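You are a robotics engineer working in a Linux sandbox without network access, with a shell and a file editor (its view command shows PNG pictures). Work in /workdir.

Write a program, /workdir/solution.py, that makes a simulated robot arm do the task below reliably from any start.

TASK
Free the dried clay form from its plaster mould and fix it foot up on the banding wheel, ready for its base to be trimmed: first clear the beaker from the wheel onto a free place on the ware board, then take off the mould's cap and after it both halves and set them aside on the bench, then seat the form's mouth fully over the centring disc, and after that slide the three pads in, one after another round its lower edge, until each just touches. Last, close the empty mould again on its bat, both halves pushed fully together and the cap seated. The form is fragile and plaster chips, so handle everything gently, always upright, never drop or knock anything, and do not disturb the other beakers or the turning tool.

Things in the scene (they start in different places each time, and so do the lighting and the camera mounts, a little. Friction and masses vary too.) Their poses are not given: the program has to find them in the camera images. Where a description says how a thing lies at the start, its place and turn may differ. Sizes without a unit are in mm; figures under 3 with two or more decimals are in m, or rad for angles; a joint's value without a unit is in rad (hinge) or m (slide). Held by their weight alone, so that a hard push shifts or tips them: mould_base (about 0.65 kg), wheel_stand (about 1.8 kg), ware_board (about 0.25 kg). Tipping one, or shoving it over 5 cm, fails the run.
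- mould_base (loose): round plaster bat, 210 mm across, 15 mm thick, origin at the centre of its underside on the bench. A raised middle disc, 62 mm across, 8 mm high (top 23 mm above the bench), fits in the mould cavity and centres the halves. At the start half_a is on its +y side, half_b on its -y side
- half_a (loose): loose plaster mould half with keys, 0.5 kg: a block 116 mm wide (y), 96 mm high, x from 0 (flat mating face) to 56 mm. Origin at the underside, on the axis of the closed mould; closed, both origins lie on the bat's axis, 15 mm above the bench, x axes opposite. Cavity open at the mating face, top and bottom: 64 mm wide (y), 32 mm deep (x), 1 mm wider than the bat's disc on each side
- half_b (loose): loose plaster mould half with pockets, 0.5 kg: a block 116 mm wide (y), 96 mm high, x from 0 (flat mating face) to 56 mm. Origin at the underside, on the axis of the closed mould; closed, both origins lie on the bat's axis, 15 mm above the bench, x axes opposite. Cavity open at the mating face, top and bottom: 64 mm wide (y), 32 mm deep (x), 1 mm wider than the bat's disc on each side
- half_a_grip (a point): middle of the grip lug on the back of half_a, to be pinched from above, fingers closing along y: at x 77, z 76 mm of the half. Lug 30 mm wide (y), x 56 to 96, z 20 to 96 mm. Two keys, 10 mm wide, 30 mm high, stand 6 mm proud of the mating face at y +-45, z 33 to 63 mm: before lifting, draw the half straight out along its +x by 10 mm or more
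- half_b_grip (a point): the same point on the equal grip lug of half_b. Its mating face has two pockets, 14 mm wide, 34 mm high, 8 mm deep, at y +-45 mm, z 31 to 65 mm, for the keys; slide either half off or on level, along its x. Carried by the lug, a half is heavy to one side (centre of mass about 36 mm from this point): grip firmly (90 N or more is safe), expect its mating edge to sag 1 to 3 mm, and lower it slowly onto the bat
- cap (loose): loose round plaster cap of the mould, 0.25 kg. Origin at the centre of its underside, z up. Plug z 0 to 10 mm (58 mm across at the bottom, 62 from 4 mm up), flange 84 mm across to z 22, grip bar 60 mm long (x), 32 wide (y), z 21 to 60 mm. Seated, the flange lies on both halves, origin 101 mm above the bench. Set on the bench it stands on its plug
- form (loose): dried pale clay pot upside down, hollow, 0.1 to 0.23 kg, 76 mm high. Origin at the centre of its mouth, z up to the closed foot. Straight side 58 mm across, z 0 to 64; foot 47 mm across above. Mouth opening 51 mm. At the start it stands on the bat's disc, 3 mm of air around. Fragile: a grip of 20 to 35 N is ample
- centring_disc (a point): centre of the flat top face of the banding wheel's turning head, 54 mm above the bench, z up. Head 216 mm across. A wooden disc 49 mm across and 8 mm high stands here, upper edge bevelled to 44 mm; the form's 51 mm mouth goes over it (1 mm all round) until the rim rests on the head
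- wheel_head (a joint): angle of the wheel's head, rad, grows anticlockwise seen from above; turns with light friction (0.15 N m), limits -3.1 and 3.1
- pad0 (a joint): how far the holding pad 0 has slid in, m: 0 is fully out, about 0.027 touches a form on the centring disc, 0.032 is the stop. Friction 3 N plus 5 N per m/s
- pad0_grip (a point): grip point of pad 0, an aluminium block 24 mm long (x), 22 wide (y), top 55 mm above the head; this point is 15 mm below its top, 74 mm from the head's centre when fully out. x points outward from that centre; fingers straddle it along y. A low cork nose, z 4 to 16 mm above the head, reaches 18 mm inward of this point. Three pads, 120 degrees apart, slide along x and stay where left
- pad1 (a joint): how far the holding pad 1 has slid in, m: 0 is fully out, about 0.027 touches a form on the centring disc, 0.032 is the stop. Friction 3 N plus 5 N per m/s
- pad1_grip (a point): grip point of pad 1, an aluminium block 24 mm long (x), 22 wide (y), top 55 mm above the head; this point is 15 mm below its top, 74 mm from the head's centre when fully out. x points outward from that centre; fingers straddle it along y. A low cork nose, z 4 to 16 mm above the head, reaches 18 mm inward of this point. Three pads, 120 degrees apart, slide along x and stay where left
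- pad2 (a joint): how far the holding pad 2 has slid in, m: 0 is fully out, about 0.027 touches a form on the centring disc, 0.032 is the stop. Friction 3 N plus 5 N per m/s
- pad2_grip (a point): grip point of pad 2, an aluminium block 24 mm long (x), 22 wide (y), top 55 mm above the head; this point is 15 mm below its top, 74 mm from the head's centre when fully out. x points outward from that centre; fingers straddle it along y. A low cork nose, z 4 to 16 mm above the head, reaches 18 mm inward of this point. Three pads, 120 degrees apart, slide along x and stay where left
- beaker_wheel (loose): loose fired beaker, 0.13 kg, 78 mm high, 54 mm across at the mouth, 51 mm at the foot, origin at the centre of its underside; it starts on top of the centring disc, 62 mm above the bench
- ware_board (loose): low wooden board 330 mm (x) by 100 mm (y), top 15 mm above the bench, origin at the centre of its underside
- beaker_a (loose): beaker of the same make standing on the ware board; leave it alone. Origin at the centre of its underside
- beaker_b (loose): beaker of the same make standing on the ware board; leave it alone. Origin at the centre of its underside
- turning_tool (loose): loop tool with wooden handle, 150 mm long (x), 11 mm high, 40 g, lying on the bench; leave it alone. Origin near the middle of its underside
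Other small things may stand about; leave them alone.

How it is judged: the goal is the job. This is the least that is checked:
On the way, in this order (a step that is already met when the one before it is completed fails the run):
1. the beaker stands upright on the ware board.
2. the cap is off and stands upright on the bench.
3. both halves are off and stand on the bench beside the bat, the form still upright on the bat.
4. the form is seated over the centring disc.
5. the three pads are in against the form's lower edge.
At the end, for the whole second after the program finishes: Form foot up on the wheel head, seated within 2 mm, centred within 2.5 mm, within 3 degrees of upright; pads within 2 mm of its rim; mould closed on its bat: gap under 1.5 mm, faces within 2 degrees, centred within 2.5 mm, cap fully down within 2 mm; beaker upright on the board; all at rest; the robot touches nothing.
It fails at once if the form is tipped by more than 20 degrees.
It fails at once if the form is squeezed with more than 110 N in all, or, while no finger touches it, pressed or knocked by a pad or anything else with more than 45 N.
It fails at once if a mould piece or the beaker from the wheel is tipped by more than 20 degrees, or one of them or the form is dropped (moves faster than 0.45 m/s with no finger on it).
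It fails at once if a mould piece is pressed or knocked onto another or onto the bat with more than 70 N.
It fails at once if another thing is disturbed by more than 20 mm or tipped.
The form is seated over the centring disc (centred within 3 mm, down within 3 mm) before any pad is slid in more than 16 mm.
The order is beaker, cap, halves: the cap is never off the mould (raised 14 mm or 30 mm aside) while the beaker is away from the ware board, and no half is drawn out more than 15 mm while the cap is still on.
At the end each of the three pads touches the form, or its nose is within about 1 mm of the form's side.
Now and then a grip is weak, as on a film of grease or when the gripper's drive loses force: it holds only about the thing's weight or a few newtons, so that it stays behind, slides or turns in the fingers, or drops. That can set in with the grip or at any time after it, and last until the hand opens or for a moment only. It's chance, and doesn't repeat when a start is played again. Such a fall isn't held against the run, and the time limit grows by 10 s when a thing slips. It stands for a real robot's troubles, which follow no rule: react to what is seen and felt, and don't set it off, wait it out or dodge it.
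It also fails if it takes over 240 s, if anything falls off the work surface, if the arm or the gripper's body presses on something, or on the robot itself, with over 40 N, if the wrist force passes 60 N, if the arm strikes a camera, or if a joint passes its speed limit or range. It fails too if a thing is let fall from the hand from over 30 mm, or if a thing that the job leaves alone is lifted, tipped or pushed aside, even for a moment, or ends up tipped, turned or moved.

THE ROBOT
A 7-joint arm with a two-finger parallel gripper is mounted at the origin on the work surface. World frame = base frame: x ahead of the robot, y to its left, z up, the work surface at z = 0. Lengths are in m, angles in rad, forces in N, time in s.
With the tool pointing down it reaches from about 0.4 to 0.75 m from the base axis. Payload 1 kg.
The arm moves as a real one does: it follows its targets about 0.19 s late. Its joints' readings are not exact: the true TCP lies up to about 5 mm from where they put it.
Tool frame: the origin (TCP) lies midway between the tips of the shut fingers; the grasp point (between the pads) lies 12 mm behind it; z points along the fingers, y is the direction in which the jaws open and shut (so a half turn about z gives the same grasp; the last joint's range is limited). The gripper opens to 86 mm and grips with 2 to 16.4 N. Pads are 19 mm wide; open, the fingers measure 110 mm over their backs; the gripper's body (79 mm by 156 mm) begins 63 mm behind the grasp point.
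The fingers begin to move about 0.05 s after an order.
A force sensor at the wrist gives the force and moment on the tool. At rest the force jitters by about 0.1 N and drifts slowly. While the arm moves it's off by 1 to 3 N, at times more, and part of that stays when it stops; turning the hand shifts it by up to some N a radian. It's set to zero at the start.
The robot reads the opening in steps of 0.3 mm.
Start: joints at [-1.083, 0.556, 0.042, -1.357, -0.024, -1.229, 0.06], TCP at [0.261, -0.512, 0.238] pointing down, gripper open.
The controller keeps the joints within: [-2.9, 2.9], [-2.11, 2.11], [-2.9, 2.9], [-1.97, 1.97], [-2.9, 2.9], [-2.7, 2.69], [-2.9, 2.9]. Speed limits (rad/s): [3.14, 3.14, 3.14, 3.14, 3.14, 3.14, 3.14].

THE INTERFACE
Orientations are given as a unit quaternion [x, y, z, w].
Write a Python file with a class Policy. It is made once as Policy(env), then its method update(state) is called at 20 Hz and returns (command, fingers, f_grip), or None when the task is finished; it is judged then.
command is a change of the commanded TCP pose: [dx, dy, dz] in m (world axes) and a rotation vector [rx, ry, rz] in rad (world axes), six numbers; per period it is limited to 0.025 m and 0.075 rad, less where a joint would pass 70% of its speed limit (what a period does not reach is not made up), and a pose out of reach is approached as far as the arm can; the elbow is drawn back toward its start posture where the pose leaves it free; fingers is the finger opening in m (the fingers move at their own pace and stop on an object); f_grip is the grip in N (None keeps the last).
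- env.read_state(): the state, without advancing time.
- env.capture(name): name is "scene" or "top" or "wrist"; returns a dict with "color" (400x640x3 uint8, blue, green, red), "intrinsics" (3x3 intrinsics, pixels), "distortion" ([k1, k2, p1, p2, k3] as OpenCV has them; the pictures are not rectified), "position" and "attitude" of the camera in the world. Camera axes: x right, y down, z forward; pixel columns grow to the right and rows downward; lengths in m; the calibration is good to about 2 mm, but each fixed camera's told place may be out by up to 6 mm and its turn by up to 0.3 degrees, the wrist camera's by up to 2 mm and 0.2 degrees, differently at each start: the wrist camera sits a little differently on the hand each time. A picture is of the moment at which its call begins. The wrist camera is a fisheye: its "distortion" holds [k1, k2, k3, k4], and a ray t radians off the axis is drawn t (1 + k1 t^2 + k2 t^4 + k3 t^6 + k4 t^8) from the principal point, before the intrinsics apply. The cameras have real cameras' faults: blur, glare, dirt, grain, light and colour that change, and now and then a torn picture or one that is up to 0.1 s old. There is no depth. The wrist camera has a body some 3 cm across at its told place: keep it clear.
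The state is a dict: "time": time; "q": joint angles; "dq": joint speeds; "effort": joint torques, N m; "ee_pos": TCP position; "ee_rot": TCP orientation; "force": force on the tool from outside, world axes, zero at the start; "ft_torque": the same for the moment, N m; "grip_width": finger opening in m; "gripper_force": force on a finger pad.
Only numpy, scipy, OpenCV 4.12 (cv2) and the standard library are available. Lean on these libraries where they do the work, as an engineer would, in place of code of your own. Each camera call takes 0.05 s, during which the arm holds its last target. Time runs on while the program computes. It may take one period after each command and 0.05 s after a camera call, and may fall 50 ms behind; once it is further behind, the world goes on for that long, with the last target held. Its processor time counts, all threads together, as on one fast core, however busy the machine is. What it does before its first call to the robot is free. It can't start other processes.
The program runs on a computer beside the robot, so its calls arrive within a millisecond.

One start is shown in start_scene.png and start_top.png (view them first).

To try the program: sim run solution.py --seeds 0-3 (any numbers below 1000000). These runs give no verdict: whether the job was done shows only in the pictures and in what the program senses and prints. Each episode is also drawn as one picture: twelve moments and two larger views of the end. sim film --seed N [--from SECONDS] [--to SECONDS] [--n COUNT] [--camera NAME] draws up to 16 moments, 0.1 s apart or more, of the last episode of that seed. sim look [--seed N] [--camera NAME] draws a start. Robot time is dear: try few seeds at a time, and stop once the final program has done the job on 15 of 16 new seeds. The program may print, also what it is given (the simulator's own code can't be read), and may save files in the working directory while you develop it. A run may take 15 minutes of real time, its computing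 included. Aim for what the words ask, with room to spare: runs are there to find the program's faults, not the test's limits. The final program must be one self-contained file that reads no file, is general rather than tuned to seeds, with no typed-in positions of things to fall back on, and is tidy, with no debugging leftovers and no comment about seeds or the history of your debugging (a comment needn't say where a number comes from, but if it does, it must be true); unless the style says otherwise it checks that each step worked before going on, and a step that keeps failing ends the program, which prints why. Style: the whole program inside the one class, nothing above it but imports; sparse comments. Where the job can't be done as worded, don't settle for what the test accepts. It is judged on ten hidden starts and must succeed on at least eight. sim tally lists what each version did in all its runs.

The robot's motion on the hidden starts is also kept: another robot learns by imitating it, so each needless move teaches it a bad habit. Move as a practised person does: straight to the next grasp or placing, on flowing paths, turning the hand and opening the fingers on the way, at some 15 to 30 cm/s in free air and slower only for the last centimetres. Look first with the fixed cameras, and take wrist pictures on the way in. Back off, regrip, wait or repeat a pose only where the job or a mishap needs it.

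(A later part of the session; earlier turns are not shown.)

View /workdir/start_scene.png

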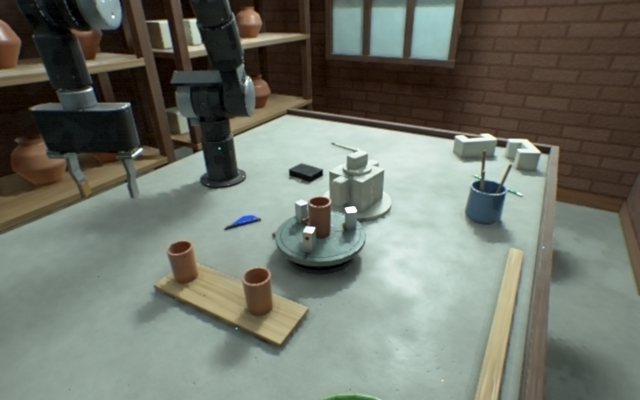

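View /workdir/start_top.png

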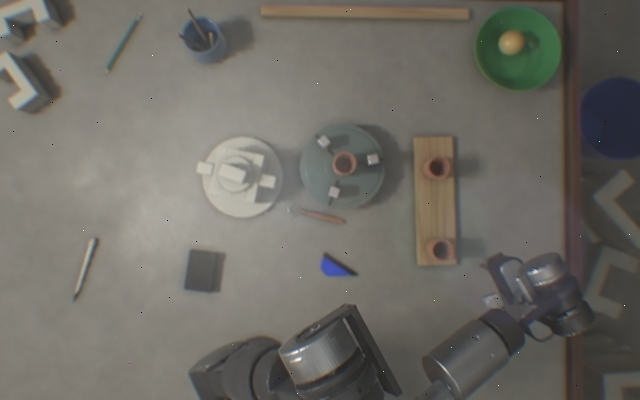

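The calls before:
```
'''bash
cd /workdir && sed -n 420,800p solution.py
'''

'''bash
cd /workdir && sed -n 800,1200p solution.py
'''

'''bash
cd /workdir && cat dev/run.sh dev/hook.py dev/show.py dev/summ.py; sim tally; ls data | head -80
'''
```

```text
        rows = self.models[shape].edges
        rows = rows[np.isclose(rows[:, 2], z)]
        rows = rows[np.hypot(*rows[:, :2].T) >= min(0.049, 0.95 * np.hypot(*rows[:, :2].T).max())]
        rows = self.to_world(Record(pos=0, rot=self.turn(yaw)), rows)
        cells = np.round(rows[:, :2] / self.CELL).astype(int)
        n = np.abs(cells).max()
        kernel = np.zeros((2 * n + 1, 2 * n + 1, 2), np.float32)
        angle = 2 * np.arctan2(rows[:, 4], rows[:, 3])
        np.add.at(kernel, tuple((cells + n).T), -np.column_stack([np.cos(angle), np.sin(angle)]))
        maps = [sum(cv2.filter2D(field[..., k], -1, kernel[..., k], borderType=cv2.BORDER_CONSTANT)
                    for k in (0, 1)) / len(rows) for field in fields]
        return np.mean([0.8 * cv2.dilate(m, np.ones((5, 5))) + 0.2 * m for m in maps], 0)

    def away(self, place, distance):
        return np.linalg.norm(self.cells - place, axis=2) > distance

    def peak(self, score, allowed):
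        index = np.unravel_index(np.where(allowed, score, -1).argmax(), score.shape)
        return self.cells[index], score[index]

    def survey(self, views):
        """Find everything in the top and scene views; returns what was not found well."""
        fields = {z: [self.edge_field(v, z / 1000) for v in views] for z in (15, 54, 93, 140)}
        free = self.away(0, 0.3)
        wheel, _ = self.peak(self.match(fields[54], "head", 0)
                             + self.match(fields[140], "beaker", 0.078), free)
        bat, _ = self.peak(self.match(fields[15], "bat", 0.015), free & self.away(wheel, 0.2))
        free &= self.away(wheel, 0.14) & self.away(bat, 0.14)
        mouths = self.match(fields[93], "beaker", 0.078)
        first, _ = self.peak(mouths, free)
        second, _ = self.peak(mouths, free & self.away(first, 0.05) & ~self.away(first, 0.3))
        near = ~self.away(first, 0.16) & ~self.away(second, 0.16)
        trials = [(*self.peak(self.match(fields[15], "board", 0.015, yaw), near), yaw)
                  for yaw in np.arctan2(*(second - first)[::-1]) + np.linspace(-0.24, 0.24, 9)]
        board, _, board_yaw = max(trials, key=lambda trial: trial[1])

        self.add("head", "head", (*wheel, 0.054))
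        self.add("beaker", "beaker", (*wheel, 0.062), 0, "head", (0.002, 0.002, 0, 0))
        for k, name in enumerate(self.PADS):
            yaw = k * 2 * np.pi / 3
            self.add(name, "pad", self.things["head"].pos + 0.072 * self.turn(yaw)[:, 0], yaw, "head")
        self.add("bat", "bat", (*bat, 0))
        self.add("half_a", "half", (*bat, 0.015), np.pi / 2, "bat", (0.0003, 0.0003, 0, 0.003))
        self.add("half_b", "half", (*bat, 0.015), -np.pi / 2, "bat", (0.0003, 0.0003, 0, 0.003))
        self.add("board", "board", (*board, 0), board_yaw)
        self.add("beaker_a", "beaker", (*first, 0.015))
        self.add("beaker_b", "beaker", (*second, 0.015))
        missing = []
        for name, yaws in (("head", np.arange(-10, 10) * np.pi / 30), ("bat", np.arange(-8, 9) * 0.08),
                           ("board", [0]), ("beaker_a", [0]), ("beaker_b", [0])):
            if self.locate(views, name, yaws, 0.012) < 0.15:
                missing.append(name)
        for name in ("beaker_a", "beaker_b"):
            self.things[name].base, self.things[name].cov = "board", self.level_cov(0.003, 0.003, 0, 0)
        for name in self.PADS:
            slide = 0.002 * np.r_[self.things[name].rot[:, 0], 0, 0, 0]
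            self.things[name].cov = self.level_cov(0, 0, 0, 0) + np.outer(slide, slide)
        self.add("cap", "cap", self.things["bat"].pos + 0.101 * self.UP, 0, "bat", (0.0002, 0.0002, 0, 0.15))
        group, others = self.split(["cap"])
        yaw = self.scan(views, group, others, np.arange(24) * np.pi / 24, 0.009, 0.003, 3)[0][5]
        group[0].rot = self.turn(yaw)
        self.clutter = self.find_clutter(views[0])
        return missing

    def locate(self, views, name, yaws, span):
        group, others = self.split(self.family(name))
        change, score = self.scan(views, group, others, yaws, span, 0.003, 3)
        self.shift(group, change)
        fits = [self.fit(v, group, others, self.level_cov(0.01, 0.01, 0, 0.1), 0.009) for v in views]
        # The steeper a view, the less its camera's errors move what it sees.
        weights = [f.share * (v.pos[2] / np.linalg.norm(v.pos - group[0].pos)) ** 2 + 1e-6
                   for v, f in zip(views, fits)]
        self.shift(group, np.average([f.change for f in fits], 0, weights))
        return score

    def find_clutter(self, view):
        """Places of the bench, apart from the known things, that show edges of brightness or colour."""
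        image = self.plan_view(view, 0.005)
        grey = image.mean(2, keepdims=True)
        image = grey + 2.5 * cv2.GaussianBlur(image - grey, (0, 0), 1.2)
        slope = np.hypot(cv2.Sobel(image, -1, 1, 0, scale=1 / 8), cv2.Sobel(image, -1, 0, 1, scale=1 / 8))
        slope = np.sqrt((slope ** 2).mean(2)) / cv2.blur(grey, (25, 25))
        known = np.zeros(slope.shape, np.float32)
        for thing in self.things.values():
            for solid in self.corners(thing):
                self.paint(known, view.pos + (solid - view.pos) / (1 - solid[:, 2:] / view.pos[2]), 1)
        labels, _ = ndimage.label((slope > max(0.018, 3.5 * np.median(slope))) & (self.widen(known, 0.015) == 0))
        return np.float32((labels > 0) & (np.bincount(labels.ravel())[labels] >= 20))

    # ---------------------------------------------------------------- free space

    def cell_of(self, points):
        index = np.round((points[..., :2] - self.cells[0, 0]) / self.CELL).astype(int)
        return tuple(np.moveaxis(index.clip(0, np.array(self.cells.shape[:2]) - 1), -1, 0))

    def corners(self, thing):
        """Corner points in the world of each of a thing's solids."""
        a = np.linspace(0, 2 * np.pi, 24)
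        solids = [list(product(*box)) for box in thing.model.boxes]
        solids += [[(max(c[:2]) * np.cos(b), max(c[:2]) * np.sin(b), z) for b in a for z in c[2:]]
                   for c in thing.model.cones]
        return [np.array(solid) @ thing.rot.T + thing.pos for solid in solids]

    def paint(self, plan, points, value):
        hull = cv2.convexHull(np.column_stack(self.cell_of(points)[::-1]).astype(np.int32))
        cv2.fillConvexPoly(plan, hull, float(value))

    def heights(self, margin, skip=None):
        """Height of what stands at each place of the plan, widened by the margin."""
        plan = np.zeros(self.cells.shape[:2], np.float32)
        solids = [c for name, t in self.things.items() if name != skip for c in self.corners(t)]
        for solid in sorted(solids, key=lambda solid: solid[:, 2].max()):
            self.paint(plan, solid, solid[:, 2].max())
        return self.widen(plan, margin)

    def widen(self, plan, margin):
        size = 2 * round(margin / self.CELL) + 1
        return cv2.dilate(plan, cv2.getStructuringElement(cv2.MORPH_ELLIPSE, (size, size)))

    def hand_points(self, opening):
        """Points on the fingers and the underside of the gripper, in the tool frame."""
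        w = opening / 2
        points = [(x, s * y, z) for s in (-1, 1) for x in (-0.01, 0.01)
                  for y, z in ((w, 0), (w + 0.008, 0), (w + 0.012, -0.035), (w + 0.045, -0.064))]
        points += [(x, y, -0.072) for x in np.linspace(-0.04, 0.04, 5) for y in np.linspace(-0.08, 0.08, 9)]
        return np.array(points + [(0.08, -0.014, -0.125)])

    def bench_places(self, wishes):
        """For each thing a free place on the bench near its wish, with room for the hand."""
        taken, plan, chosen = self.widen(self.clutter, 0.018), self.heights(0.02), {}
        # Edges too far off to be shadows of the known things may belong to something tall.
        distance = ndimage.distance_transform_edt(plan == 0) * self.CELL
        plan = np.maximum(plan, 0.3 * self.widen(self.clutter * (distance > 0.085), 0.024))
        for name, wish in wishes.items():
            thing = self.things[name]
            x, z, width = self.GRASPS[thing.model.shape]
            rot = self.turn(self.heading(thing.rot))
            body, grasp = thing.model.edges[::5, :3] @ rot.T, rot @ (x, 0, z)
            hand = self.hand_points(width + 0.024) @ (rot * (1, -1, -1)).T + grasp
            places = self.cells[::3, ::3].reshape(-1, 2)
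            reach = np.linalg.norm(places + grasp[:2], axis=1)
            inside = (places[:, 0] > 0.27) & (np.abs(places[:, 1]) < 0.5)
            places = places[inside & (reach > 0.47) & (reach < 0.75)]
            places = places[np.linalg.norm(places - wish[:2], axis=1).argsort()]
            for batch in np.array_split(places, len(places) // 200):
                under, around = (self.cell_of(batch[:, None] + p[:, :2]) for p in (body, hand))
                good = ~(taken[under] + plan[under]).any(1) & (plan[around] < hand[:, 2] - 0.008).all(1)
                if good.any():
                    break
            else:
                raise self.Failure(f"no free place on the bench for {name}")
            chosen[name] = np.r_[batch[good.argmax()], 0]
            room = np.zeros_like(plan)
            self.paint(room, np.vstack([body, hand[hand[:, 2] < 0.09]]) + chosen[name], body[:, 2].max())
            plan = np.maximum(plan, self.widen(room, 0.018))
        return chosen

    def board_place(self):
        """The place on the ware board that best keeps clear of its ends and of the other beakers."""
        board = self.things["board"]
        places = np.mgrid[-0.125:0.126:0.005, -0.012:0.013:0.004, 0.015:0.016].reshape(3, -1).T
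        world = places @ board.rot.T + board.pos
        gap = np.min([np.linalg.norm(world - self.things[n].pos, axis=1)
                      for n in ("beaker_a", "beaker_b")], 0)
        reach = np.hypot(*world[:, :2].T)
        gap[(reach > 0.778) | (reach < 0.46)] = 0
        merit = (np.minimum(gap, 0.1) - 0.3 * (reach - 0.74).clip(0) - 40 * places[:, 1] ** 2
                 - 0.02 * np.linalg.norm(world - self.things["head"].pos, axis=1))
        if gap[merit.argmax()] < 0.062:
            raise self.Failure("no free place on the ware board")
        return places[merit.argmax()]

    # ---------------------------------------------------------------- motion

    def now(self):
        return self.state["time"]

    def force(self, count=1):
        return np.median([s["force"] for s in list(self.history)[-count:]], 0)

    def velocity(self):
        old, new = self.history[-2], self.history[-1]
        change = self.pose_of(self.hand_of(new)) - self.pose_of(self.hand_of(old))
        change[5] = self.wrap(change[5])
        return change / max(new["time"] - old["time"], self.PERIOD)

    def within_reach(self, pose):
        """Lean the hand where the elbow could not otherwise bend or stretch far enough."""
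        wrist = pose[:3] - self.HAND * self.attitude(pose)[:, 2] - self.SHOULDER * self.UP
        stretch = np.linalg.norm(wrist)
        lean = (np.clip(stretch, *self.STRETCH) - stretch) / self.HAND
        return pose + np.r_[0, 0, 0, lean * np.cross(self.UP, wrist / stretch)]

    def tick(self):
        """Let one period pass, keeping the held thing's pose and watching the grip."""
        yield
        if self.held:
            hand = self.hand_of(self.state)
            self.carry_along(hand)
            if hand.width < self.held.width - 0.005:
                name, self.held = self.held.name, None
                raise self.Mishap(f"{name} slipped out of the fingers")
            self.held.carried = not self.just_lifted()
            if not self.held.carried and self.state["gripper_force"] < 0.4 * self.GRIP:
                raise self.Mishap(f"the grip on {self.held.name} is weak")

    def carry_along(self, hand):
        thing = self.things[self.held.name]
        thing.pos, thing.rot = hand.pos + hand.rot @ self.held.pos, hand.rot @ self.held.rot

    def pause(self, seconds):
        for _ in range(round(seconds / self.PERIOD)):
            yield from self.tick()

    def halt(self):
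        self.target = self.pose_of(self.hand_of(self.state), self.target[5])

    @staticmethod
    def ease(u):
        u = np.clip(u, 0, 1)
        return u * u * (3 - 2 * u)

    @staticmethod
    def unease(s):
        return 0.5 - np.sin(np.arcsin(1 - 2 * np.clip(s, 0, 1)) / 3)

    @staticmethod
    def duration(distance, speed, accel):
        return max(1.5 * abs(distance) / speed, np.sqrt(6 * abs(distance) / accel), 0.1)

    def plan_path(self, start, end, opening, entry, wary):
        """Top height, and start and length in time of the rise, the crossing and the descent."""
        speed, accel = (0.26, 0.8) if self.held else (0.3, 1.1)
        points = np.vstack([self.hand_points(w) for w in (self.state["grip_width"], opening)])
        if self.held:
            edges = self.things[self.held.name].model.edges[::3, :3]
            points = np.vstack([points, edges @ self.held.rot.T + self.held.pos])
        plan = np.maximum(self.heights(0.009, self.held and self.held.name),
                          0.03 * self.widen(self.clutter, 0.009))
        share = np.linspace(0, 1, 41)
        along = self.ease(share)
        poses = start + np.outer(along, end - start)
        offsets = np.array([points @ self.attitude(pose).T for pose in poses])
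        needed = (plan[self.cell_of(offsets + poses[:, None, :3])] - offsets[..., 2]).max(1) + 0.01
        needed[along > 0.8] = needed[along > 0.8].clip(end[2] + entry)
        if self.held and self.things[self.held.name].model.shape != "half":
            # Rise far enough to see that the thing comes along before moving it sideways.
            needed[along < 0.2] = needed[along < 0.2].clip(self.held.origin[2] + 0.026)
        way = np.linalg.norm((end - start)[:2]) + 0.05 * abs((end - start)[5])
        between = (along * way > 0.0015) & ((1 - along) * way > 0.0015)
        top = max([start[2], end[2], *(needed[between] + 0.008)])
        rise = self.duration(top - start[2], speed, accel)
        fall = self.duration(top - end[2], 0.05 if wary else 0.7 * speed, 0.5 * accel)
        cross = max(self.duration(np.linalg.norm((end - start)[:2]), speed, accel),
                    self.duration(np.linalg.norm((end - start)[3:]), 1.3, 5))
        clear = rise * self.unease((needed - start[2]) / max(top - start[2], 1e-6))
        cross_at = max([0, *(clear - cross * share)[between & (needed > start[2])]])
        sunk = fall * self.unease((top - needed) / max(top - end[2], 1e-6))
        fall_at = max([0.7 * rise, cross_at + cross - 0.75 * fall,
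                       *(cross_at + cross * share - sunk)[between & (needed > end[2])]])
        return top, np.array([0, cross_at, fall_at]), np.array([rise, cross, fall])

    def travel(self, goal, watch=None, opening=None, lead=(0, 0, 0), entry=0.0, wary=False):
        """Move in one arc, over whatever is in the way, to a goal that pictures may still correct.

        The lead is a slow first stretch; the entry is the least straight descent at the end.
        """
        lead = np.r_[lead, 0, 0, 0]
        start, aim = self.target + lead, goal()
        top, begins, lengths = self.plan_path(start, aim, opening or self.state["grip_width"], entry, wary)
        lead_time = self.duration(np.linalg.norm(lead), 0.06, 0.25)
        begins += 0.75 * lead_time * lead.any()
        total, t0, looked, due, t = (begins + lengths).max(), self.now(), -1, False, 0
        sunk, near = self.held and self.held.sunk, False
        while t < total:
            t = self.now() - t0 + self.PERIOD
            if due:
                self.look(watch if near else None)
                t = looked = t + self.PERIOD
            near = watch and np.linalg.norm((self.state["ee_pos"] - aim[:3])[:2]) < 0.1
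            often = near or (self.held and self.just_lifted())
            due = (near or self.held) and t - looked > (0.09 if often else 0.29) and t < total - 0.05
            # The arm holds its target during a picture, so the step before one is made longer.
            rise, cross, fall = self.ease((t + 0.5 * self.PERIOD * bool(due) - begins) / lengths)
            aim += 0.4 * (goal() - aim)
            self.target = start + cross * (aim - start) + lead * (self.ease(t / lead_time) - 1)
            self.target[2] += rise * (top - start[2]) + fall * (aim[2] - top) - cross * (aim - start)[2]
            if self.held:
                self.target[2] += (self.held.sunk - sunk) * (1 - fall)
            if opening and cross > 0.05:
                self.opening = opening
            yield from self.tick()
            if t > 0.6 and np.linalg.norm(self.force() - self.force(12)) > 11:
                raise self.Mishap("the hand met something on its way")
        self.target = goal()

    def settle(self, goal, tolerance):
        """Let the hand catch up with its goal; returns within a second in any case."""
        for _ in range(20):
            self.target = goal()
            error = self.target[:3] - self.state["ee_pos"]
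            if np.linalg.norm(error) < tolerance:
                return
            yield from self.tick()

    def push(self, goal, direction, beyond, limit, drag=0.0, fast=0.04, slow=0.01, watch=None):
        """Feel along a line for a contact expected at the goal, going at most so far beyond it.

        Returns how far short of the goal the hand stopped, and whether it felt the contact.
        """
        advance, free, steady = self.target[:3] @ direction, self.force(4), None
        for count in range(200):
            pose = goal()
            error = pose[:3] - self.state["ee_pos"]
            short = error @ direction
            if steady is None and short < 0.004:
                steady = self.force(4)
            if steady is None:
                felt = (free - self.force()) @ direction > limit + drag + 2.5
            else:
                felt = (steady - self.force()) @ direction > limit
            ahead = advance - self.state["ee_pos"] @ direction
            stop = felt or short < -beyond or ahead > 0.025
            if stop:
                # The wrist gives about 1 mm per N sideways; let that spring relax.
                advance -= ahead + 0.001 * max((free - self.force())[:2] @ direction[:2], 0)
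            else:
                left = pose[:3] @ direction - advance
                advance += self.PERIOD * np.clip((left - 0.002) / 0.15, slow, fast)
            # Friction in the joints pulls a slow hand off its line; steer against that.
            aside = np.clip(error - short * direction, -0.003, 0.003) * (not stop)
            self.target = pose + np.r_[0.6 * aside + (advance - pose[:3] @ direction) * direction, 0, 0, 0]
            if stop:
                return short, felt
            if watch and count % 4 == 1 and short > 0.007:
                self.look(watch)
            yield from self.tick()
        raise self.Mishap("a push did not end")

    # ---------------------------------------------------------------- handling

    def look(self, name):
        """One wrist picture, to check the held thing and to update the named one."""
        view = self.picture("wrist")
        if self.held:
            self.carry_along(view.hand)
            self.check_hold(view)
        return self.track(view, name) if name else False

    def slip_in_view(self, view):
        """The held thing's best pose between the pads, its share matched, and that of its old pose."""
        group, others = self.split([self.held.name])
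        thing, (across, axis, down) = group[0], view.hand.rot.T
        swing = np.r_[np.cross(axis, thing.pos - view.hand.pos + 0.012 * down), axis]
        modes = np.array([np.r_[0.001 * across, 0, 0, 0], np.r_[0.002 * down, 0, 0, 0], 0.03 * swing])
        cov = modes.T @ modes + np.diag(np.square([3e-4] * 3 + [0.004] * 3))
        still = self.align(view, self.outline(view, group, others), thing.pos, cov / 400, 2.0)[2]
        slides = np.outer(np.arange(0, 0.03, 0.0015), down)
        starts = []
        for angle in (-0.24, -0.12, 0, 0.12, 0.24):
            scores = self.scores(view, self.moved(group, angle * swing), others, slides)
            starts.append((scores.max(), angle * swing + np.r_[slides[scores.argmax()], 0, 0, 0]))
        start = max(starts, key=lambda s: s[0])[1]
        fits = [(trial, self.fit(view, trial, others, cov)) for trial in (group, self.moved(group, start))]
        trial, fit = fits[int(fits[1][1].share > fits[0][1].share + 0.05)]
        return self.moved(trial, fit.change)[0], fit.share, still

    def just_lifted(self):
        return np.linalg.norm(self.state["ee_pos"] - self.held.origin[:3]) < 0.035 and not self.held.carried

    def check_hold(self, view):
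        """Follow the held thing if it has clearly slid or turned in the fingers."""
        held, thing = self.held, self.things[self.held.name]
        slid, share, still = self.slip_in_view(view)
        believed, seen = (self.to_world(t, thing.model.edges)[:, :3] for t in (thing, slid))
        if np.linalg.norm(seen - believed, axis=1).max() < 0.009 or share < max(0.45, still + 0.15):
            held.doubts = 0
            return
        held.doubts += 1
        left_behind = abs(seen[:, 2].min() - held.was[0][2]) < 0.003
        if self.just_lifted() and (left_behind or held.doubts > 1):
```

```text
        if self.just_lifted() and (left_behind or held.doubts > 1):
            raise self.Mishap(f"{held.name} did not come along")
        if held.doubts > 1 or share > still + 0.35:
            print(f"{held.name} moved in the fingers")
            self.hold_as(slid, view.hand)
            held.sunk += max(believed[:, 2].min() - seen[:, 2].min(), 0)
            held.slipped = True

    def hold_as(self, thing, hand):
        self.held.pos, self.held.rot = (thing.pos - hand.pos) @ hand.rot, hand.rot.T @ thing.rot
        self.carry_along(hand)

    def nearest_yaw(self, yaw, place, period=np.pi, near=None):
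        """Of the hand turns that do the same, the nearest that the wrist can take easily."""
        near = self.target[5] if near is None else near
        options = near + self.wrap(yaw - near, period) + period * np.arange(-2, 3)
        twist = np.abs(options - np.arctan2(place[1], place[0]))
        return options[(np.abs(options - near) + 10 * (twist - 2.5).clip(0)).argmin()]

    def grasp_pose(self, name, yaw):
        thing = self.things[name]
        x, z, _ = self.GRASPS[thing.model.shape]
        if len(thing.model.boxes):
            yaw += self.wrap(self.heading(thing.rot) - yaw, np.pi)
        return np.r_[thing.pos + thing.rot @ (x, 0, z), np.cross(self.UP, thing.rot[:, 2])[:2], yaw]

    def pick(self, name, wary):
        thing = self.things[name]
        x, z, width = self.GRASPS[thing.model.shape]
        flat = len(thing.model.boxes) > 0
        yaw = self.nearest_yaw(self.heading(thing.rot) if flat else self.target[5], thing.pos)

        def goal():
            return self.grasp_pose(name, yaw)

        yield from self.travel(goal, name, min(width + 0.024, self.SPAN), entry=0.03, wary=wary)
        self.opening = width + 0.012
        yield from self.tick()
        self.look(name)
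        yield from self.settle(goal, 0.0015)
        self.opening, self.preload_until = 0, self.now() + 0.175
        for _ in range(10):
            yield from self.tick()
            before = self.history[-2]["grip_width"]
            if self.state["gripper_force"] > 0.6 * self.GRIP and before - self.state["grip_width"] < 0.0005:
                break
        hand = self.hand_of(self.state)
        if abs(hand.width - width) > 0.004:
            raise self.Mishap(f"the fingers did not close on {name}")
        # The fingers centre the thing between them and square up its flat sides.
        point = (thing.pos + thing.rot @ (x, 0, z) - hand.pos) @ hand.rot * (1, 0, 1)
        rot = hand.rot.T @ thing.rot
        if flat:
            rot = self.turn(-self.wrap(self.heading(rot), np.pi)) @ rot
        self.held = Record(name=name, pos=point - rot @ (x, 0, z), rot=rot, width=hand.width,
                           origin=self.target.copy(), was=(thing.pos, thing.rot), doubts=0, sunk=0.0,
                           carried=False, slipped=False, resting=False)
        thing.base = None

    def placing_pose(self, pos, yaw):
        """The hand pose that has the held thing upright at a place."""
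        rot = self.turn(yaw) @ self.held.rot.T
        return self.pose_of(Record(pos=pos - rot @ self.held.pos, rot=rot), self.target[5])

    def lower(self, place, yaw, watch=None, lead=(0, 0, 0.008), above=0.005, entry=0.012, limit=2.0):
        """Carry the held thing over a place and feel it down; returns how high it stopped."""
        yield from self.travel(lambda: self.placing_pose(place() + above * self.UP, yaw()), watch,
                               lead=lead, entry=entry)
        self.held.carried = True
        short, felt = yield from self.push(lambda: self.placing_pose(place(), yaw()), -self.UP, 0.007,
                                           limit, fast=0.025, slow=0.012, watch=watch)
        self.held.resting = True
        if not felt:
            raise self.Mishap(f"{self.held.name} was not felt to touch down")
        return short

    def release(self, base, height, leave=True):
        """Open the fingers round a thing that stands at a known height on its base or the bench."""
        thing = self.things[self.held.name]
        self.opening, self.held = min(self.held.width + (0.022 if leave else 0.003), self.SPAN), None
        thing.base, thing.rot, thing.seen = base, self.turn(self.heading(thing.rot)), self.target.copy()
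        thing.cov = self.level_cov(0.001, 0.001, 0 if base else 0.001, 0.01)
        thing.pos[2] = self.things[base or "bat"].pos[2] + height
        self.preload_until = self.now() + 0.175 * leave
        yield from self.pause(0.2)

    def transfer(self, name, put, *args):
        for attempt in range(5):
            try:
                if attempt:
                    yield from self.recover(name)
                if not self.held:
                    yield from self.pick(name, wary=attempt > 0)
                yield from put(name, *args)
                return
            except self.Mishap as mishap:
                print(f"Trying again: {mishap}")
        raise self.Failure(f"{name} could not be put in its place")

    def glide(self, end):
        start = self.target.copy()
        count = round(self.duration(np.linalg.norm((end - start)[:3]), 0.1, 0.5) / self.PERIOD)
        for k in range(count):
            self.target = start + self.ease((k + 1) / count) * (end - start)
            yield

    def recover(self, name):
        """After a mishap: let go of the thing where it is supported, then draw back and find it."""
        self.halt()
        thing, held = self.things[name], self.held
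        if held and held.carried and not held.resting:
            yield from self.glide(self.target + 0.015 * np.eye(6)[2])
            return
        self.held = None
        if held and not held.carried:
            yield from self.glide(np.r_[held.origin[:2], min(self.target[2], held.origin[2] + 0.008), held.origin[3:]])
            yield from self.push(lambda: held.origin, -self.UP, 0, 5.0, fast=0.025)
            thing.pos, thing.rot = held.was
        self.opening = min(self.GRASPS[thing.model.shape][2] + 0.028, self.SPAN)
        yield from self.pause(0.3)
        for _ in range(3):
            end = np.r_[self.target[:2], max(self.target[2] + 0.01, thing.pos[2] + 0.11), 0, 0, self.target[5]]
            yield from self.travel(lambda: end)
            yield from self.settle(lambda: end, 0.002)
            if self.find(name):
                return
        raise self.Failure(f"{name} is not to be found standing near where it was lost")

    def find(self, name):
        """Search the wrist view for a lost thing, on whatever may have stopped its fall."""
        view, scene = self.picture("wrist", 3), self.picture("scene", 3)
        group, others = self.split([name])
        thing, floor = group[0], self.things["bat"].pos[2]
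        plan, last, yaw = self.heights(0, name), thing.pos.copy(), self.heading(thing.rot)
        points = thing.model.edges[:, :3] @ self.turn(yaw).T
        yaws = np.arange(-3, 4) * 0.12 if len(thing.model.boxes) else [0]
        trials = []
        for offset in np.mgrid[-3:4, -3:4, 0:1].reshape(3, -1).T * 0.018:
            under = plan[self.cell_of(last + offset + points)]
            rests = np.where(under > 0, under, floor) - points[:, 2]
            for level in np.unique(rests[points[:, 2] < 0.011].round(3)):
                supported = np.mean(np.abs(rests - level) < 0.002) > 0.04
                if supported and np.mean(rests > level + 0.003) < 0.12 and floor - 0.003 < level < last[2] + 0.012:
                    trial = [Record(model=thing.model, pos=np.r_[(last + offset)[:2], level], rot=self.turn(yaw))]
                    change, score = self.scan([view], trial, others, yaws, 0.009, 0.003)
                    trials.append((score, self.moved(trial, change)))
        found = []
        for _, trial in sorted(trials, key=lambda t: -t[0])[:6]:
            for tilt in (0.003, 0.003, 0.1, 0.1):
                cov = np.diag(np.square([0.003, 0.003, 0.03 * tilt, tilt, tilt, 0.1]))
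                fit = self.fit(view, trial, others, cov)
                trial = self.moved(trial, fit.change)
                # The side view tells heights apart that the wrist camera can confuse.
                side = self.scan([scene], trial, others, [0], 0.009, 0.003)[1]
                found.append((fit.share + 0.5 * side - 0.08 * (tilt > 0.01), fit, trial[0]))
        _, fit, best = max(found, key=lambda f: f[0] * (f[1].count > 40), default=(0, None, None))
        if not fit or fit.share < 0.42:
            return False
        thing.pos, thing.rot, thing.base, thing.seen = best.pos, best.rot, None, None
        thing.cov = self.level_cov(0.002, 0.002, 0.002, 0.03)
        return True

    def free_half(self, name):
        """Take a half's weight; returns the straight draw that frees it if it is on the bat."""
        half, bat = self.things[name], self.things["bat"]
        if self.held.carried:
            return np.zeros(3)
        rest, start = self.force(3)[2], self.target[2]
        while rest - self.force()[2] < 3 and self.state["ee_pos"][2] < start + 0.003:
            self.target[2] = min(self.target[2] + 0.0008, start + 0.004)
            yield from self.tick()
        self.target[2] = self.state["ee_pos"][2] + 0.001
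        out = half.rot[:, 0] * (1, 1, 0)
        offset = (half.pos - bat.pos) * (1, 1, 0)
        if np.linalg.norm(offset) < 0.025:
            return (0.03 - offset @ out) * out + 0.004 * self.UP
        return 0.01 * self.UP

    # ---------------------------------------------------------------- the steps

    def put_on_board(self, name):
        board, spot = self.things["board"], self.board_place()
        yaw = self.heading(self.things[name].rot)
        short = yield from self.lower(lambda: board.pos + board.rot @ spot, lambda: yaw, "board", above=0.006)
        if short > 0.008:
            raise self.Mishap("the beaker stopped above the board")
        yield from self.release("board", 0.015)

    def put_aside(self, name, spot, yaw):
        thing, lead = self.things[name], 0.012 * self.UP
        place = np.r_[spot[:2], self.things["bat"].pos[2]]
        yaw = self.heading(thing.rot) if yaw is None else yaw
        if thing.model.shape == "half":
            lead = yield from self.free_half(name)
        if (yield from self.lower(lambda: place, lambda: yaw, lead=lead)) > 0.007:
            raise self.Mishap(f"{name} stopped above the bench")
        yield from self.release(None, 0)

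    def insert(self, name, place, watch, depth, limit):
        """Lower the held thing over or into its seat; where it catches, look again and retry."""
        yaw, lead = self.heading(self.things[name].rot), 0.008 * self.UP
        for miss in ((0, 0, 0), (0, 0, 0), (0.002, 0, 0), (-0.002, 0, 0), (0, 0.002, 0), (0, -0.002, 0)):
            short = yield from self.lower(lambda: place() + miss, lambda: yaw, watch, lead, depth + 0.006,
                                          0.02 * lead.any(), limit)
            if short > 0.0035:
                # It may be down all the same, having slid in the fingers.
                view = self.picture("wrist", 3)
                slid, share, still = self.slip_in_view(view)
                if share > still + 0.12:
                    self.hold_as(slid, view.hand)
                self.track(view, watch)
                short = self.things[name].pos[2] - place()[2]
            if short < 0.0035:
                return
            print(f"Trying again: {name} caught {1000 * short:.0f} mm above its seat")
            self.held.resting, lead = False, np.zeros(3)
            yield from self.glide(self.target + 0.008 * np.eye(6)[2])
        raise self.Failure(f"{name} does not go into its seat")

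    def seat_form(self, name):
        head = self.things["head"]
        yield from self.insert(name, lambda: head.pos, "head", 0.008, 3.5)
        yield from self.release("head", 0)

    def pad_order(self):
        """The round of the pads, with a hand turn for each, that takes the least travel and turning."""
        rounds = []
        for names in permutations(self.PADS):
            pos, yaws, cost = self.target[:3], [self.target[5]], 0
            for name in (*names, "half_b"):
                thing = self.things[name]
                period = np.pi / 2 if name in self.PADS else np.pi
                yaws.append(self.nearest_yaw(self.heading(thing.rot), thing.pos, period, yaws[-1]))
                cost += np.linalg.norm(thing.pos - pos) + 0.1 * abs(yaws[-1] - yaws[-2])
                pos = thing.pos
            rounds.append((cost, list(zip(names, yaws[1:]))))
        return min(rounds)[1]

    def slide_pad(self, name, yaw):
        """Push a pad in with the shut fingertips: a gripped pad lets the arm lift or drag the wheel."""
        pad, head = self.things[name], self.things["head"]
        edgewise = abs(np.cos(yaw - self.heading(pad.rot))) > 0.7
        behind = 0.012 + (self.FINGER_EDGE if edgewise else self.FINGER_BACK)

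        def pose(radius):
            turn = yaw + self.wrap(self.heading(pad.rot) - yaw, np.pi / 2)
            return np.r_[head.pos + (radius + behind) * pad.rot[:, 0] + 0.036 * self.UP, 0, 0, turn]

        for _ in range(3):
            try:
                yield from self.travel(lambda: pose(0.083), name, 1e-4)
                yield from self.settle(lambda: pose(0.083), 0.008)
                short, felt = yield from self.push(lambda: pose(0.047), -pad.rot[:, 0], 0.004, 2.2, 4.0,
                                                   fast=0.05, slow=0.008)
                pad.pos = head.pos + (0.047 + max(short, 0)) * pad.rot[:, 0]
                self.target[:3] += 0.002 * pad.rot[:, 0]
                yield from self.pause(0.15)
                if felt and short < 0.0035:
                    return
                print(f"Trying again: {name} did not come to touch the form")
            except self.Mishap as mishap:
                print(f"Trying again: {mishap}")
                self.halt()
        raise self.Failure(f"{name} could not be slid in")

    def close_half(self, name, yaw, mate=None):
        """Stand a half on the bat, a little out, and push it home with the fingers eased open."""
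        half, bat = self.things[name], self.things["bat"]
        yaw -= self.heading(bat.rot)

        def facing():
            return self.heading(self.things[mate].rot) + np.pi if mate else self.heading(bat.rot) + yaw

        def place(out):
            centre = bat.pos + 0.015 * self.UP
            if mate:
                centre = (centre + self.things[mate].pos) / 2
            return centre + out * self.turn(facing())[:, 0]

        lead = yield from self.free_half(name)
        short = yield from self.lower(lambda: place(0.032 if self.held.slipped else 0.016), facing,
                                      "bat", lead, entry=0.022)
        if short > 0.005 or self.held.slipped:
            raise self.Mishap(f"{name} needs a fresh grip")
        yield from self.release("bat", 0.015, leave=False)
        out = self.turn(facing())[:, 0]
        end = np.r_[place(0.056 + self.FINGER_EDGE)[:2], self.state["ee_pos"][2], 0, 0,
                    self.nearest_yaw(facing(), bat.pos)]
        short, felt = yield from self.push(lambda: end, -out, 0.002 if mate else 0.0005, 3.0, 4.0,
                                           fast=0.025, slow=0.008)
        half.pos, half.cov = place(short), self.level_cov(0.0005, 0.0005, 0, 0.004)
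        self.target[:3] += 0.002 * out
        self.opening = 0.05
        yield from self.pause(0.2)

    def mould_fault(self):
        """Measure both halves against the bat; says what is wrong with their fit, if anything."""
        view = self.picture("wrist")
        bat, found = self.things["bat"], []
        for name in ("half_a", "half_b"):
            group, others = self.split([name])
            fit = self.fit(view, group, others, self.level_cov(0.003, 0.003, 0, 0.03), 0.009)
            found.append(self.moved(group, fit.change)[0] if fit.share > 0.35 else group[0])
        a, b = found
        gap = (a.pos - b.pos) @ a.rot[:, 0]
        aside = np.linalg.norm(((a.pos + b.pos) / 2 - bat.pos)[:2])
        skew = abs(self.wrap(self.heading(a.rot) - self.heading(b.rot) - np.pi))
        self._note('mould',round(gap*1e3,1),round(aside*1e3,1),round(np.degrees(skew),1),round((a.pos - b.pos) @ a.rot[:, 1]*1e3,1))

    def seat_cap(self, name):
        a, b = self.things["half_a"], self.things["half_b"]
        yield from self.insert(name, lambda: (a.pos + b.pos) / 2 + 0.086 * self.UP, "bat", 0.01, 2.5)
        yield from self.release("bat", 0.101)

    def job(self):
        self.calibrate_mount(self.picture("wrist", 3))
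        for _ in range(3):
            missing = self.survey([self.picture("top", 3), self.picture("scene", 3)])
            yield from self.tick()
            if not missing:
                break
        else:
            raise self.Failure("could not find " + ", ".join(missing))
        bat = self.things["bat"]
        yaws = {name: self.heading(self.things[name].rot) for name in ("half_b", "half_a")}
        wishes = {name: bat.pos + 0.1 * self.turn(yaw)[:, 0] for name, yaw in yaws.items()}
        spots = self.bench_places({**wishes, "cap": wishes["half_a"]})

        yield from self.transfer("beaker", self.put_on_board)
        # The arm's height error, found at the wheel, is nearly the same at the mould.
        self.shift(self.split(self.family("bat"))[0], np.eye(6)[2] * (self.things["head"].pos[2] - 0.054))
        bat.cov = self.level_cov(0.006, 0.006, 0.0015, 0.03)

        yield from self.transfer("cap", self.put_aside, spots["cap"], None)
        self.add("form", "form", bat.pos + 0.023 * self.UP, 0, "bat", (0.001, 0.001, 0, 0))
        for name in ("half_a", "half_b"):
            yield from self.transfer(name, self.put_aside, spots[name], yaws[name])

        yield from self.transfer("form", self.seat_form)
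        for name, turn in self.pad_order():
            yield from self.slide_pad(name, turn)

        yield from self.transfer("half_b", self.close_half, yaws["half_b"])
        yield from self.transfer("half_a", self.close_half, yaws["half_a"], "half_b")
        self.mould_fault()
        yield from self.transfer("cap", self.seat_cap)
        end = self.target + 0.07 * np.eye(6)[2]
        yield from self.travel(lambda: end, "bat")
        self.mould_fault()
```

```text
#!/bin/bash
# usage: run.sh seeds [inject dict] [extra code file]
cd /workdir; cat solution.py dev/hook.py > dev/dbg.py; I=${2:-'{}'}; echo "INJECT=$I" >> dev/dbg.py
[ -n "$3" ] && cat $3 >> dev/dbg.py
sim run dev/dbg.py --seeds $1 > dev/o.txt; grep -v -E "^ *ID|printed:" dev/o.txt | sed 's/peaks (forces.*limit)/peaks/'
python3 - <<'P'
import re,os,glob
for b in re.split(r'(?m)^(?=seed \d+:)',open('/workdir/dev/o.txt').read()):
    m=re.match(r'seed (\d+):.*?ID (\d+)',b,re.S)
    if m:
        for f in glob.glob(f'/workdir/data/r{m[1]}.pkl*'): os.remove(f)
        for f in glob.glob(f'/workdir/data/run_{m[2]}.pkl*'): os.rename(f,f.replace(f'run_{m[2]}',f'r{m[1]}'))
P


import pickle as _pk, time as _time, traceback as _tb
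_Base = Policy
class Policy(_Base):
    _quiet=False
    def __init__(s, env):
        super().__init__(env); s._buf=[]; s._n=0; s._id=None; s._k=0; s._f=None; s._inj=None; s._holds=0; s._last=None
    def _snap(s): return {n:(t.model.shape,t.pos.copy(),t.rot.copy(),t.base) for n,t in s.things.items()}
    def _note(s,*a): s._buf.append(('ev',(s.state['time'],)+a))
    def _flush(s):
        if s._id is None: return
        if s._f is None or s._f.tell()>5e7: s._f=open('/workdir/data/run_%d.pkl.%02d'%(s._id,s._k),'wb'); s._k+=1
        for b in s._buf: _pk.dump(b,s._f)
        s._f.flush(); s._buf=[]
    def make_view(s, shot, state):
        if s._id is None and len(shot['distortion'])==5: s._id=int(abs(shot['position'][0])*1e7); print('ID',s._id)
        s._buf.append(('pic',dict(shot=dict(shot),st=state,things=s._snap(),mount=s.mount.copy(),held=s.held and s.held.name,rel=s.held and (s.held.pos.copy(),s.held.rot.copy())))); s._n+=1
        return super().make_view(shot,state)
    def fit(s,view,group,others,cov,span=0.0):
        f=super().fit(view,group,others,cov,span)
        n=[k for k,t in s.things.items() if t is group[0]]
        if n and not s._quiet: s._note('fit',s._n-1,n[0],((group[0].pos+f.change[:3])*1e3).round(1).tolist(),round(float(np.degrees(s.heading(group[0].rot)+f.change[5])),1),(f.change*[1e3,1e3,1e3,57.3,57.3,57.3]).round(1).tolist(),round(float(f.share),2),f.count)
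        return f
    def slip_in_view(s,view):
        s._quiet=True; r=super().slip_in_view(view); s._quiet=False
        t=s.things[s.held.name]; ch=np.r_[r[0].pos-t.pos,Rotation.from_matrix(r[0].rot@t.rot.T).as_rotvec()]
        B=np.kron(np.eye(2),view.hand.rot).T; k=np.array([1e3]*3+[57.3]*3)
        s._note('hold',s._n-1,s.held.name,(B@ch*k).round(1).tolist(),round(float(r[1]),2),'still',round(float(r[2]),2))
        return r
    def find(s,name):
        r=super().find(name); t=s.things[name]; print('  find',name,r,'t=%.1f'%s.now(),(t.pos*1e3).round(1),np.degrees(Rotation.from_matrix(t.rot).as_rotvec()).round(1)); return r
    def push(s,*a,**k):
        r=yield from super().push(*a,**k); s._note('push',s.held and s.held.name,round(r[0]*1e3,1),bool(r[1])); return r
    def slide_pad(s,name,yaw):
        yield from super().slide_pad(name,yaw); s._note('pad',name,'edge' if abs(np.cos(yaw-s.heading(s.things[name].rot)))>.7 else 'back')
    def _inject(s,st):
        # INJECT: {hold number: (delay, duration, kind)}; kind 'weak' = 2 N, 'open' = no grip
        if s.held is not None and s.held is not s._last:
            s._last=s.held; s._holds+=1
            if s._holds in INJECT:
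                d,T,kind=INJECT[s._holds]; s._inj=(st['time']+d,st['time']+d+T,kind,s.held.width,st['ee_pos'][2]); print('  inject',s.held.name,INJECT[s._holds],'t=%.1f'%st['time'])
        if s._inj and s.opening>0: s._inj=None
        if s._inj and st['time']>=s._inj[0]:
            if st['time']<s._inj[1]: return s._inj
            if st['time']<s._inj[1]+.2: return (0,0,'mask')
    def update(s, st):
        t=_time.process_time(); true=st
        inj=s._inject(st) if INJECT and s.history else None
        if inj: st=dict(st,gripper_force=16.4)
        try: r=super().update(st)
        except Exception: print(_tb.format_exc()); r=None
        if r is not None and inj and s.opening==0:
            if inj[2]=='weak': r=(r[0],0,2)
            if inj[2]=='open': r=(r[0],inj[3]+.0012,2)
        g=s.steps; names=[]
        while g is not None and hasattr(g,'gi_code'):
            names.append(g.gi_code.co_name); g=g.gi_yieldfrom
        s._buf.append(('log',dict(true,sent=s.sent.copy(),open=s.opening,where='/'.join(dict.fromkeys(n for n in names[1:] if n not in('tick','transfer'))),cpu=_time.process_time()-t,held=s.held and s.held.name)))
        if r is None:
            for n in ('wrist','top','scene'): s.picture(n)
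        s._flush()
        return r
import sys; sys.path.insert(0,'/workdir')
from u import *
import solution
np.set_printoptions(suppress=True,linewidth=220,precision=1,floatmode='fixed')
def run(s,images=True):
    import glob,os
    if not os.path.exists(f'/workdir/data/r{s}.pkl'):
        o={'log':[],'pic':[],'ev':[]}
        for f in sorted(glob.glob(f'/workdir/data/r{s}.pkl.*')):
            f=open(f,'rb')
            while f.peek(1): k,v=pickle.load(f); o[k].append(v)
        return o['log'],o['pic'],o['ev']
    log,pics,ev=pickle.load(open(f'/workdir/data/r{s}.pkl','rb'))
    if images:
        for k in range(0,len(pics),60):
            for c,im in zip(pics[k:],pickle.load(open(f'/workdir/data/r{s}.pkl.{k//60}','rb'))): c['shot']['color']=im
    return log,pics,ev
_p=solution.Policy(None); _d=load(0); _p.make_view(_d['wrist'][0],_d['state']); BR=_p.bracket
def pol(pic):
    p=solution.Policy(None); p.mount=pic['mount'].copy(); p.bracket=BR
    for n,(sh,pos,rot,base) in pic['things'].items(): p.add(n,sh,pos,0,base); p.things[n].rot=rot.copy()
    v=p.make_view(pic['shot'],pic['st'])
    if pic.get('rel') and v.hand:
        p.held=solution.Record(name=pic['held'],pos=pic['rel'][0].copy(),rot=pic['rel'][1].copy()); p.carry_along(v.hand)
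    return p,v
def draw(p,v,k=3,names=None):
    im=cv2.resize(v.color,None,fx=k,fy=k,interpolation=cv2.INTER_CUBIC)
    for n in names or p.things:
        g,o=p.split([n]); r=p.outline(v,g,o)
        if len(r):
            for q in (p.project(v,r[:,:3])+.5)*k-.5: cv2.circle(im,(int(round(q[0])),int(round(q[1]))),1,(0,0,255),-1)
    return im
def sheet(ims,n,f='a'):
    ims=ims+[ims[0]*0]*(-len(ims)%n)
    cv2.imwrite(f'/workdir/pics/{f}.png',np.vstack([np.hstack(ims[i:i+n]) for i in range(0,len(ims),n)]))
if __name__=='__main__':
    s,mode=sys.argv[1:3]; log,pics,ev=run(s,mode=='pics'); a=[float(x) for x in sys.argv[3:]]
    if mode=='phase':
        w=None
        for l in log:
            if l['where']!=w: w=l['where']; print('%.2f'%l['time'],w,l['held'],l['ee_pos']*1e3,'%.0f'%np.degrees(l['sent'][5]),l['force'],'%.1f'%(l['grip_width']*1e3))
        print('cpu',sorted([round(l['cpu'],3) for l in log])[-12:])
    if mode=='log':
        for l in [l for l in log if a[0]<=l['time']<=a[1]][::int(a[2]) if len(a)>2 else 1]:
            print('%.2f'%l['time'],l['where'].split('/')[-1],l['ee_pos']*1e3,(l['sent'][:3]-l['ee_pos'])*1e3,'F',l['force'],'T',l['ft_torque']*100,'w%.1f'%(l['grip_width']*1e3),'g%.1f'%l['gripper_force'])
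    if mode in('hold','push'):
        for e in ev:
            if e[1]==mode and (not a or a[0]<=e[0]<=a[1]): print('%.2f'%e[0],*e[2:])
    if mode=='ev':
        for e in ev:
            if not a or a[0]<=e[0]<=a[1]: print('%.2f'%e[0],*e[1:])
    if mode=='pics':
        ims=[]
        for t in a:
            i=int(np.argmin([abs(c['st']['time']-t) for c in pics])); p,v=pol(pics[i]); im=draw(p,v)[270:960,570:1410]
            cv2.putText(im,'%d %.2f'%(i,pics[i]['st']['time']),(10,30),0,1,(255,0,0),2); ims.append(im)
        sheet(ims,3)
from show import *
for s in sys.argv[1:]:
    log,pics,ev=run(int(s),False)
    print('seed',s,'t=%.0f'%log[-1]['time'],' '.join((f"{e[2] or 'p'}:{e[3]}{'' if e[4] else '(nf)'}" if e[1]=='push' else e[3] if e[1]=='pad' else 'M'+str([float(x) for x in e[2:]])) for e in ev if e[1] in('push','mould','pad')))
    sus=[e for e in ev if e[1]=='hold' and e[5]>e[7]+.1 and (abs(e[4][2])>5 or abs(e[4][4])>4 or abs(e[4][0])>5)]
    for e in sus: print('   hold %.2f'%e[0],e[2:4],[e[4][k] for k in(0,2,4)],e[5],e[7])
    low=[(round(e[0],1),e[3],e[5]) for e in ev if e[1]=='hold' and e[5]<.45]
    if low: print('   low',low)
version 1, dev/grab.py: 2 runs, on seeds 0-1; peak wrist force 0 N, highest fall 0 mm, largest shift of a thing to be left alone 0 mm
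version 2, dev/grab.py: 18 runs, on seeds 2-19; peak wrist force 0 N, highest fall 0 mm, largest shift of a thing to be left alone 0 mm
version 3, dev/ex1.py: 1 runs, on seeds 0; peak wrist force 1 N, highest fall 0 mm, largest shift of a thing to be left alone 0 mm
version 4, dev/dbg.py: 1 runs, on seeds 0; peak wrist force 16 N, highest fall 0 mm, largest shift of a thing to be left alone 0 mm
version 5, dev/dbg.py: 1 runs, on seeds 0; peak wrist force 10 N, highest fall 0 mm, largest shift of a thing to be left alone 0 mm
version 6, dev/dbg.py: 2 runs, on seeds 1-2; peak wrist force 9 N, highest fall 0 mm, largest shift of a thing to be left alone 0 mm
version 7, dev/dbg.py: 4 runs, on seeds 3-6; peak wrist force 65 N, highest fall 0 mm, largest shift of a thing to be left alone 0 mm
version 8, dev/dbg.py: 1 runs, on seeds 5; peak wrist force 7 N, highest fall 0 mm, largest shift of a thing to be left alone 0 mm
version 9, dev/dbg.py: 1 runs, on seeds 9; peak wrist force 56 N, highest fall 0 mm, largest shift of a thing to be left alone 0 mm
The program as it stands hasn't run.
ex1.pkl
r0.pkl
r1.pkl
r1.pkl.0
r1.pkl.1
r2.pkl
r2.pkl.0
r2.pkl.1
r3.pkl
r3.pkl.0
r3.pkl.1
r3.pkl.2
r4.pkl
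r4.pkl.0
r4.pkl.1
r4.pkl.2
r5.pkl.00
r5.pkl.01
r5.pkl.02
r6.pkl
r6.pkl.0
r6.pkl.1
r6.pkl.2
r9.pkl.00
r9.pkl.01
s0.pkl
s1.pkl
s10.pkl
s11.pkl
s12.pkl
s13.pkl
s14.pkl
s15.pkl
s16.pkl
s17.pkl
s18.pkl
s19.pkl
s2.pkl
s3.pkl
s4.pkl
s5.pkl
s6.pkl
s7.pkl
s8.pkl
s9.pkl
```

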